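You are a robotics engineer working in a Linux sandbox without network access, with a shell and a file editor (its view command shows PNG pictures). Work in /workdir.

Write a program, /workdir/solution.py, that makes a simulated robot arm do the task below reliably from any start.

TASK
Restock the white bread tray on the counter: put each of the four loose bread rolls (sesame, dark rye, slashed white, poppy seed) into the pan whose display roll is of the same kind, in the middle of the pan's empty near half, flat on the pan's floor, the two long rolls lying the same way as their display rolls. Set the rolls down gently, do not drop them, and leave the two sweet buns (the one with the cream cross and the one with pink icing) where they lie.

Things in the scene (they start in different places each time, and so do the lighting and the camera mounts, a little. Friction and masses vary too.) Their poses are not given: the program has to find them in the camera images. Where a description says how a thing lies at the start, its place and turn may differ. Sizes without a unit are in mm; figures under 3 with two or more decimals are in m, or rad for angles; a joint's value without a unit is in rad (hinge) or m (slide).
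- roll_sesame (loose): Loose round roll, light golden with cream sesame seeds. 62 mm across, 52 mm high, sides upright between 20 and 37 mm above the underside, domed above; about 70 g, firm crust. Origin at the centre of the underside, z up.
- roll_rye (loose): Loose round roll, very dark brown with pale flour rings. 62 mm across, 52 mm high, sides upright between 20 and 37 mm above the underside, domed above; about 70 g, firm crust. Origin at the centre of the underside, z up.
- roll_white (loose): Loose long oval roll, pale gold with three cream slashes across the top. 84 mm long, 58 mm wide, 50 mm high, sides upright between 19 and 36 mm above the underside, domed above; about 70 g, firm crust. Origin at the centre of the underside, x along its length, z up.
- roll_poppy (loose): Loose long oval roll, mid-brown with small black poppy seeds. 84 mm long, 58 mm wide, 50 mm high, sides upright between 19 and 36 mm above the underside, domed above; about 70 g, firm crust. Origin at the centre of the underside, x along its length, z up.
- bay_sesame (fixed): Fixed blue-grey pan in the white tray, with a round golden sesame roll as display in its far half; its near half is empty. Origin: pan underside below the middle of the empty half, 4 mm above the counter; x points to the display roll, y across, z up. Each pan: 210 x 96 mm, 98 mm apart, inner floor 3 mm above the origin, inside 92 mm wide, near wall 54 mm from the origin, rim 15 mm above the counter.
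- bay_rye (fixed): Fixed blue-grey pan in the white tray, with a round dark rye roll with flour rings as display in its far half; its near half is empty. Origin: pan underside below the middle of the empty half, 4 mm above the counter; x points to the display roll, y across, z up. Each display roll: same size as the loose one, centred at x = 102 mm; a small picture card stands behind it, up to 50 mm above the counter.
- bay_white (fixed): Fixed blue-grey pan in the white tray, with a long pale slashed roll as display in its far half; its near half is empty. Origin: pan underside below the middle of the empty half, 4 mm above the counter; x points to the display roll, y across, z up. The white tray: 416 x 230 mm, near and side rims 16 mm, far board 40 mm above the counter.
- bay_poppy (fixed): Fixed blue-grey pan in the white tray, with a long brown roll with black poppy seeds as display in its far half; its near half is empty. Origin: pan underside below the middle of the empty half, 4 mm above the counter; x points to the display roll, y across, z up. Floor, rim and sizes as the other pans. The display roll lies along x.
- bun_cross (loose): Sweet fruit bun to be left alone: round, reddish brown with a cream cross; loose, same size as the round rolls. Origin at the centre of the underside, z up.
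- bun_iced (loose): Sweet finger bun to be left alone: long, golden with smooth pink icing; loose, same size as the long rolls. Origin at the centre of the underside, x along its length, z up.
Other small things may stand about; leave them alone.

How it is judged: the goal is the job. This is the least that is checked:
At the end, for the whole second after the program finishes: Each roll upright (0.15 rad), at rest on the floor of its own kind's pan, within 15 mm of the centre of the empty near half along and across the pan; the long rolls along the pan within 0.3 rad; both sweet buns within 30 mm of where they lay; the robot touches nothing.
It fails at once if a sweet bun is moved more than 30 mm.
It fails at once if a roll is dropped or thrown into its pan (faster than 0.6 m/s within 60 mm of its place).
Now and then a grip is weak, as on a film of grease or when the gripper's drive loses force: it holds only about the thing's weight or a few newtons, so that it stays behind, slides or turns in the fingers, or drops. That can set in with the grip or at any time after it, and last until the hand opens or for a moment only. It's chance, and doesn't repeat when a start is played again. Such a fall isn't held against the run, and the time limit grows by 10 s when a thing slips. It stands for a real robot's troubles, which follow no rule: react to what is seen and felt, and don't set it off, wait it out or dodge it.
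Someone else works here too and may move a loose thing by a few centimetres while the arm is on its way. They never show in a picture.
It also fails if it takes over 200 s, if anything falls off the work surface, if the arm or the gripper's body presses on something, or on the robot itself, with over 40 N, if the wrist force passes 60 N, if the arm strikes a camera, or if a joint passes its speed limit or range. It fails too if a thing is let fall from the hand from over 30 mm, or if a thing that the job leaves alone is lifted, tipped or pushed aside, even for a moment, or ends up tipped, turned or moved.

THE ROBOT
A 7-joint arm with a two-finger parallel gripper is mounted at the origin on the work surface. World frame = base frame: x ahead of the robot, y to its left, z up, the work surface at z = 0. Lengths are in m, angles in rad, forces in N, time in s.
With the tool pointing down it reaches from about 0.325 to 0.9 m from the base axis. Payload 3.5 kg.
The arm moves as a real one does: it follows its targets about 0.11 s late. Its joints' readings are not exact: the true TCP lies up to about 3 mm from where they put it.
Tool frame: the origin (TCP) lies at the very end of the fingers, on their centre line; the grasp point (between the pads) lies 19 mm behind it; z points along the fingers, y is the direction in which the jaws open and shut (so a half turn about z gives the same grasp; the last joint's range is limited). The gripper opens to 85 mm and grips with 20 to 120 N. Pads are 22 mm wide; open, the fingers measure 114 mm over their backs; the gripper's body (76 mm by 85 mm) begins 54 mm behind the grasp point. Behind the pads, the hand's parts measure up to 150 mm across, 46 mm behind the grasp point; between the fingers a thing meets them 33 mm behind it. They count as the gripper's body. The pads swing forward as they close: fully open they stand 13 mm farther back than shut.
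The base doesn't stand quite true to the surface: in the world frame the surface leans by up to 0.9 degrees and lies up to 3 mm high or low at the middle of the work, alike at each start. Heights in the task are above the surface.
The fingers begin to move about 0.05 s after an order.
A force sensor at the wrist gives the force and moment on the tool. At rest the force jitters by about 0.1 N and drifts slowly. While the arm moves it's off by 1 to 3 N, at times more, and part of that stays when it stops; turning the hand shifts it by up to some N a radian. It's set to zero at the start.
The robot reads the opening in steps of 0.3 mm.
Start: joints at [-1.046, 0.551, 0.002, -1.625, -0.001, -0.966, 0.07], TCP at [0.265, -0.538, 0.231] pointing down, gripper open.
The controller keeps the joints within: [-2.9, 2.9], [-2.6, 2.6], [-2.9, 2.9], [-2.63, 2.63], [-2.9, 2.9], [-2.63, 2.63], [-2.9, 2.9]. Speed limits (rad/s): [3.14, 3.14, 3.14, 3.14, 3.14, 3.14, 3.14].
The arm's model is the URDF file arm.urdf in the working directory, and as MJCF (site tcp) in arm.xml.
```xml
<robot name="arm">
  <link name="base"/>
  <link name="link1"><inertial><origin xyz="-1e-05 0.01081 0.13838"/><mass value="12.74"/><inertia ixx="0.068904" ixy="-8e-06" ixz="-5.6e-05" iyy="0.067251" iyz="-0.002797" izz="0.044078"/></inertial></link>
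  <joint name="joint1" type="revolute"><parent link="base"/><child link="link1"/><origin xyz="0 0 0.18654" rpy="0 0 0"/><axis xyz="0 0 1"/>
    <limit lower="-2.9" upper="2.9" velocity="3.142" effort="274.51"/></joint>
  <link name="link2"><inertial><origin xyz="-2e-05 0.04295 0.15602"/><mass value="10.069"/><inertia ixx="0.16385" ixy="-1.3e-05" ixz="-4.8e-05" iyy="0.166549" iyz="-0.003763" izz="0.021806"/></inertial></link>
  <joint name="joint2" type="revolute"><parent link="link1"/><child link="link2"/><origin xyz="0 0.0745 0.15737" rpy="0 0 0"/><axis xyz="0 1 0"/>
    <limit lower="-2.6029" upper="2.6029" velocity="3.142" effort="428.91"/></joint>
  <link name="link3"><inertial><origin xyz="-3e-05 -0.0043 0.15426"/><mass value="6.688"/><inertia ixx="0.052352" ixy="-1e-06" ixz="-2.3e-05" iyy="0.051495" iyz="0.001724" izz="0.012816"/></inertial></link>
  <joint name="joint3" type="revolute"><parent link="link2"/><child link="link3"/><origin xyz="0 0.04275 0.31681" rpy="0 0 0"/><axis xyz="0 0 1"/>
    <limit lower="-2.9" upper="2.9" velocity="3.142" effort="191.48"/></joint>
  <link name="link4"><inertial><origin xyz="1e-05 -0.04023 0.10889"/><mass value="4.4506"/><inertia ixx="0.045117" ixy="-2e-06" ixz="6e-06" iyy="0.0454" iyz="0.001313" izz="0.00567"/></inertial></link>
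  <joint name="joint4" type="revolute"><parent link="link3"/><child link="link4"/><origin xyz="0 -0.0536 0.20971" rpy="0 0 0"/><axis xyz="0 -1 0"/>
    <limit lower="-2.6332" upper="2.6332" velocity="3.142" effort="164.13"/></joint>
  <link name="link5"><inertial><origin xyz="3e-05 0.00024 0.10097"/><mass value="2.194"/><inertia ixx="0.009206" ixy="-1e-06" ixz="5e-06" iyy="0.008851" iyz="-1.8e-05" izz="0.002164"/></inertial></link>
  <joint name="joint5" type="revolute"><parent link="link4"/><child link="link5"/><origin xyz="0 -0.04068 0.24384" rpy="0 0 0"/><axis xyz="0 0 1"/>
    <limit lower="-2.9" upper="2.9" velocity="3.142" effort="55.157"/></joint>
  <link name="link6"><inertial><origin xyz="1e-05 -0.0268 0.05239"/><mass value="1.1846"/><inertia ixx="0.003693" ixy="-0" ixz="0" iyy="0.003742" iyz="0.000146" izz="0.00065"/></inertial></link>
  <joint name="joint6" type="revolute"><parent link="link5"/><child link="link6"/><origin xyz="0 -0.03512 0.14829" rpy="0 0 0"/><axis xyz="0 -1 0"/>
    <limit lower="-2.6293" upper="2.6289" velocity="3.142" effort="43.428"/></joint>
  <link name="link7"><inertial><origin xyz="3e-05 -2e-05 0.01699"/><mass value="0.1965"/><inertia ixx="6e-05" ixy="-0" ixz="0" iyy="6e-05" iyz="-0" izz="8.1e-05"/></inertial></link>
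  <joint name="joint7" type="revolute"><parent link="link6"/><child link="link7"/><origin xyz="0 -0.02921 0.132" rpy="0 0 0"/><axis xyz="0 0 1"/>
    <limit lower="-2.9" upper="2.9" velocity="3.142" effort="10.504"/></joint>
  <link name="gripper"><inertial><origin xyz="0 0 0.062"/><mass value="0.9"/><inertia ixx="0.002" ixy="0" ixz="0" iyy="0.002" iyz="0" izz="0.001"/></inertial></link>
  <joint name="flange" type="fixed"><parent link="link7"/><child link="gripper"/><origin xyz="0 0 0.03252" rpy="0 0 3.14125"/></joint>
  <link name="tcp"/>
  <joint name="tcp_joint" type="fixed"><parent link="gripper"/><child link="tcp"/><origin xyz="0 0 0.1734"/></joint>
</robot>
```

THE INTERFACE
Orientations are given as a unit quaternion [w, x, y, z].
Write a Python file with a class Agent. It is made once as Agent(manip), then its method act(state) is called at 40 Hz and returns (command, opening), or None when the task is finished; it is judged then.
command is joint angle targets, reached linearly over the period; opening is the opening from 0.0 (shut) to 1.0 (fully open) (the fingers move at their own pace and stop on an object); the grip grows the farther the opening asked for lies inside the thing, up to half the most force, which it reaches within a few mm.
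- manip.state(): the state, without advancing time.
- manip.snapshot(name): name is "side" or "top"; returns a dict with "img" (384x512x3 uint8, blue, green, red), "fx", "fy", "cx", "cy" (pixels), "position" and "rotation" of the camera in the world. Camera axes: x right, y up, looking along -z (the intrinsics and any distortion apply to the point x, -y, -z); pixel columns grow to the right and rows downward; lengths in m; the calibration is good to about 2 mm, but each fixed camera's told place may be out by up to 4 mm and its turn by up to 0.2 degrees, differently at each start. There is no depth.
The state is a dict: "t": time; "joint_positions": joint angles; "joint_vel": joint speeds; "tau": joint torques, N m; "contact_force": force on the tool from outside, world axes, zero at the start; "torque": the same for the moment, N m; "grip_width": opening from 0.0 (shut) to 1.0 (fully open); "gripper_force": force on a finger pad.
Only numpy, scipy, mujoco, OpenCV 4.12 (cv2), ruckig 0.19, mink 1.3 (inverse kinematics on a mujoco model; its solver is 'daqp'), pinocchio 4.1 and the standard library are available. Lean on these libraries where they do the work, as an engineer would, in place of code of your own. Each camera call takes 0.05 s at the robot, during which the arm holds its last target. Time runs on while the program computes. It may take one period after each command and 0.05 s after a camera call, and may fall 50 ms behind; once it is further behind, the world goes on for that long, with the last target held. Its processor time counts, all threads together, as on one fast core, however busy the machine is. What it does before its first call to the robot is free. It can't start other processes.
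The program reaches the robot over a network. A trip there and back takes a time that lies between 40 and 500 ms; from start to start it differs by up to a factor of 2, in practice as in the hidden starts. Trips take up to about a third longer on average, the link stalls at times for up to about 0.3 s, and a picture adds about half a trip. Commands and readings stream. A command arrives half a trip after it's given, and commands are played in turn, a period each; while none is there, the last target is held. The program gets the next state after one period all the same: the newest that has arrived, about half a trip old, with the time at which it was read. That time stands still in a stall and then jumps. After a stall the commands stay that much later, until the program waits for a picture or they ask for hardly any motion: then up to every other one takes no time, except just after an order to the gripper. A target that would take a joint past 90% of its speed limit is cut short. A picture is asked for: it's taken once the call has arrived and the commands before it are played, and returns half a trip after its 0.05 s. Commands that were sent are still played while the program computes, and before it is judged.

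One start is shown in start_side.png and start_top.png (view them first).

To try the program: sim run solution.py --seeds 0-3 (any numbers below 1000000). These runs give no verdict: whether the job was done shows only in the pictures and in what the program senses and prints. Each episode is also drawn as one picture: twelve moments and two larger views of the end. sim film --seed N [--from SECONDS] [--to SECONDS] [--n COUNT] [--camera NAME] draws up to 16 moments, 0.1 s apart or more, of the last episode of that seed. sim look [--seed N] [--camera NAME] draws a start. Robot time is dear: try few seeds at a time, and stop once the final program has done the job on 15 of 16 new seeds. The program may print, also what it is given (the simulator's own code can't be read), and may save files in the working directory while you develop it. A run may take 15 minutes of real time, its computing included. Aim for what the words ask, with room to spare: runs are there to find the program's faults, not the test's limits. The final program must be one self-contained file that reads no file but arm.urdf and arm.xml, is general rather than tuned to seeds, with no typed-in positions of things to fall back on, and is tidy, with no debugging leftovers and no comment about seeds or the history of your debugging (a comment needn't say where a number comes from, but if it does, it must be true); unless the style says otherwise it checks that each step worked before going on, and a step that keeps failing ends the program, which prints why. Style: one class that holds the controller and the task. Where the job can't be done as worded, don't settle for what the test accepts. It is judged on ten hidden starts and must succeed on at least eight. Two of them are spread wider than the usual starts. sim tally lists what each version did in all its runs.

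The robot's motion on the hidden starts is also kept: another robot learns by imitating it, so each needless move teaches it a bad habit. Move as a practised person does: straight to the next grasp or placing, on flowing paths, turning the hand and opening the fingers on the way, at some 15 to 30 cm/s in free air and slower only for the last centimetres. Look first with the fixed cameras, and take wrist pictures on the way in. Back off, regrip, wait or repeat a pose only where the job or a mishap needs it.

View /workdir/start_side.png

View /workdir/start_top.png

```bash
cd /workdir; ls -la; cat arm.xml; sim --help; sim run --help; sim look --help; nproc; python -V
```

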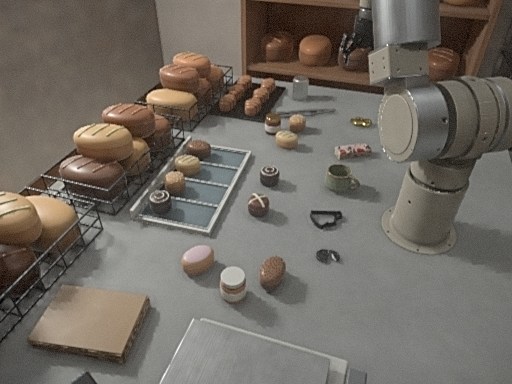

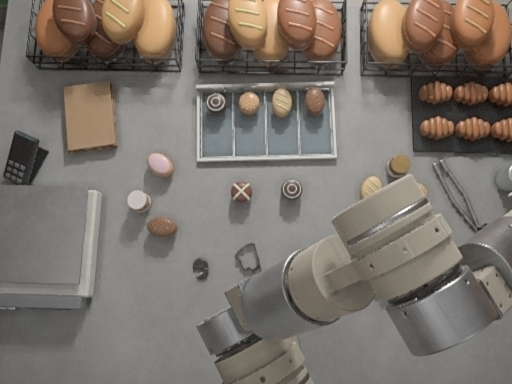

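```text
total 596
drwxr-xr-x  3 agent agent   4096 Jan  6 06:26 .
drwxr-xr-x 23 root  root    4096 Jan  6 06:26 ..
-rw-r--r--  1 agent agent   3490 Jan  1  1970 arm.urdf
-rw-r--r--  1 agent agent   2423 Jan  1  1970 arm.xml
drwxr-xr-x  2 agent agent   4096 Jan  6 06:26 pics
-rw-r--r--  1 agent agent 318887 Jan  1  1970 start_side.png
-rw-r--r--  1 agent agent 269975 Jan  1  1970 start_top.png
<mujoco model="arm">
  <compiler angle="radian" eulerseq="XYZ"/>
  <worldbody>
    <body name="link1" pos="0 0 0.18654" euler="0 0 0">
      <joint name="joint1" axis="0 0 1" range="-2.9 2.9" armature="5.45"/>
      <inertial pos="-1e-05 0.01081 0.13838" mass="12.74" fullinertia="0.068904 0.067251 0.044078 -8e-06 -5.6e-05 -0.002797"/>
      <body name="link2" pos="0 0.0745 0.15737" euler="0 0 0">
        <joint name="joint2" axis="0 1 0" range="-2.6029 2.6029" armature="14.2"/>
        <inertial pos="-2e-05 0.04295 0.15602" mass="10.069" fullinertia="0.16385 0.166549 0.021806 -1.3e-05 -4.8e-05 -0.003763"/>
        <body name="link3" pos="0 0.04275 0.31681" euler="0 0 0">
          <joint name="joint3" axis="0 0 1" range="-2.9 2.9" armature="2.94"/>
          <inertial pos="-3e-05 -0.0043 0.15426" mass="6.688" fullinertia="0.052352 0.051495 0.012816 -1e-06 -2.3e-05 0.001724"/>
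          <body name="link4" pos="0 -0.0536 0.20971" euler="0 0 0">
            <joint name="joint4" axis="0 -1 0" range="-2.6332 2.6332" armature="2.82"/>
            <inertial pos="1e-05 -0.04023 0.10889" mass="4.4506" fullinertia="0.045117 0.0454 0.00567 -2e-06 6e-06 0.001313"/>
            <body name="link5" pos="0 -0.04068 0.24384" euler="0 0 0">
              <joint name="joint5" axis="0 0 1" range="-2.9 2.9" armature="0.513"/>
              <inertial pos="3e-05 0.00024 0.10097" mass="2.194" fullinertia="0.009206 0.008851 0.002164 -1e-06 5e-06 -1.8e-05"/>
              <body name="link6" pos="0 -0.03512 0.14829" euler="0 0 0">
                <joint name="joint6" axis="0 -1 0" range="-2.6293 2.6289" armature="0.218"/>
                <inertial pos="1e-05 -0.0268 0.05239" mass="1.1846" fullinertia="0.003693 0.003742 0.00065 -0 0 0.000146"/>
                <body name="link7" pos="0 -0.02921 0.132" euler="0 0 0">
                  <joint name="joint7" axis="0 0 1" range="-2.9 2.9" armature="0.0408"/>
                  <inertial pos="3e-05 -2e-05 0.01699" mass="0.1965" fullinertia="6e-05 6e-05 8.1e-05 -0 0 -0"/>
                  <body name="gripper" pos="0 0 0.03252" euler="0 0 3.14125">
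                    <inertial pos="0 0 0.062" mass="0.9" diaginertia="0.002 0.002 0.001"/>
                    <site name="tcp" pos="0 0 0.1734"/>
                  </body>
                </body>
              </body>
            </body>
          </body>
        </body>
      </body>
    </body>
  </worldbody>
</mujoco>usage: sim [-h] {run,look,film,tally} ...

positional arguments:
  {run,look,film,tally}

options:
  -h, --help            show this help message and exit
usage: sim run [-h] [--seeds SEEDS] [--film] program

positional arguments:
  program

options:
  -h, --help     show this help message and exit
  --seeds SEEDS
  --film
usage: sim look [-h] [--seed SEED] [--camera CAMERA]

options:
  -h, --help       show this help message and exit
  --seed SEED
  --camera CAMERA
4
Python 3.13.15
```

```bash
cd /workdir; for s in 1 2 3 4 5 6; do sim look --seed $s; done; ls -la . pics; sim tally
```

```text
picture: /workdir/pics/look_1.png
picture: /workdir/pics/look_2.png
picture: /workdir/pics/look_3.png
picture: /workdir/pics/look_4.png
picture: /workdir/pics/look_5.png
picture: /workdir/pics/look_6.png
.:
total 596
drwxr-xr-x  3 agent agent   4096 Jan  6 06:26 .
drwxr-xr-x 23 root  root    4096 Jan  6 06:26 ..
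-rw-r--r--  1 agent agent   3490 Jan  1  1970 arm.urdf
-rw-r--r--  1 agent agent   2423 Jan  1  1970 arm.xml
drwxr-xr-x  2 agent agent   4096 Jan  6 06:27 pics
-rw-r--r--  1 agent agent 318887 Jan  1  1970 start_side.png
-rw-r--r--  1 agent agent 269975 Jan  1  1970 start_top.png

pics:
total 1920
drwxr-xr-x 2 agent agent   4096 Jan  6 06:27 .
drwxr-xr-x 3 agent agent   4096 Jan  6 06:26 ..
-rw-r--r-- 1 agent agent 324923 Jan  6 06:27 look_1.png
-rw-r--r-- 1 agent agent 327942 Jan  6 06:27 look_2.png
-rw-r--r-- 1 agent agent 324333 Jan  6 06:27 look_3.png
-rw-r--r-- 1 agent agent 318953 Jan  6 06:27 look_4.png
-rw-r--r-- 1 agent agent 324432 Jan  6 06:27 look_5.png
-rw-r--r-- 1 agent agent 321251 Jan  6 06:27 look_6.png
no runs yet
```

```bash
cd /workdir; mkdir -p dev; for s in 1 2 3 4 5 6 7 8 9 10 11 12; do sim look --seed $s --camera top; cp pics/look_$s.png dev/top_$s.png;  sim look --seed $s --camera side; cp pics/look_$s.png dev/side_$s.png; done; ls pics; python -c "
import cv2,numpy as np
print(cv2.imread('dev/top_1.png').shape)
for c in ['top','side']:
  ims=[cv2.imread(f'dev/{c}_{s}.png') for s in range(1,13)]
  cv2.imwrite(f'dev/m_{c}.png',np.vstack([np.hstack(ims[i*3:i*3+3]) for i in range(4)]))
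"
```

```text
picture: /workdir/pics/look_7.png
picture: /workdir/pics/look_8.png
picture: /workdir/pics/look_9.png
picture: /workdir/pics/look_10.png
picture: /workdir/pics/look_11.png
picture: /workdir/pics/look_12.png
picture: /workdir/pics/look_13.png
picture: /workdir/pics/look_14.png
picture: /workdir/pics/look_15.png
picture: /workdir/pics/look_16.png
picture: /workdir/pics/look_17.png
picture: /workdir/pics/look_18.png
picture: /workdir/pics/look_19.png
picture: /workdir/pics/look_20.png
picture: /workdir/pics/look_21.png
picture: /workdir/pics/look_22.png
picture: /workdir/pics/look_23.png
picture: /workdir/pics/look_24.png
picture: /workdir/pics/look_25.png
picture: /workdir/pics/look_26.png
picture: /workdir/pics/look_27.png
picture: /workdir/pics/look_28.png
picture: /workdir/pics/look_29.png
picture: /workdir/pics/look_30.png
look_1.png
look_10.png
look_11.png
look_12.png
look_13.png
look_14.png
look_15.png
look_16.png
look_17.png
look_18.png
look_19.png
look_2.png
look_20.png
look_21.png
look_22.png
look_23.png
look_24.png
look_25.png
look_26.png
look_27.png
look_28.png
look_29.png
look_3.png
look_30.png
look_4.png
look_5.png
look_6.png
look_7.png
look_8.png
look_9.png
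(384, 512, 3)
```

```bash
cd /workdir; for s in $(seq 1 12); do cp pics/look_$((5+2*s)).png dev/top_$s.png; cp pics/look_$((6+2*s)).png dev/side_$s.png; done; python -c "
import cv2,numpy as np
for c in ['top','side']:
  ims=[cv2.imread(f'dev/{c}_{s}.png') for s in range(1,13)]
  cv2.imwrite(f'dev/m_{c}.png',np.vstack([np.hstack(ims[i*3:i*3+3]) for i in range(4)]))
"
```

View /workdir/dev/m_top.png

View /workdir/dev/m_side.png

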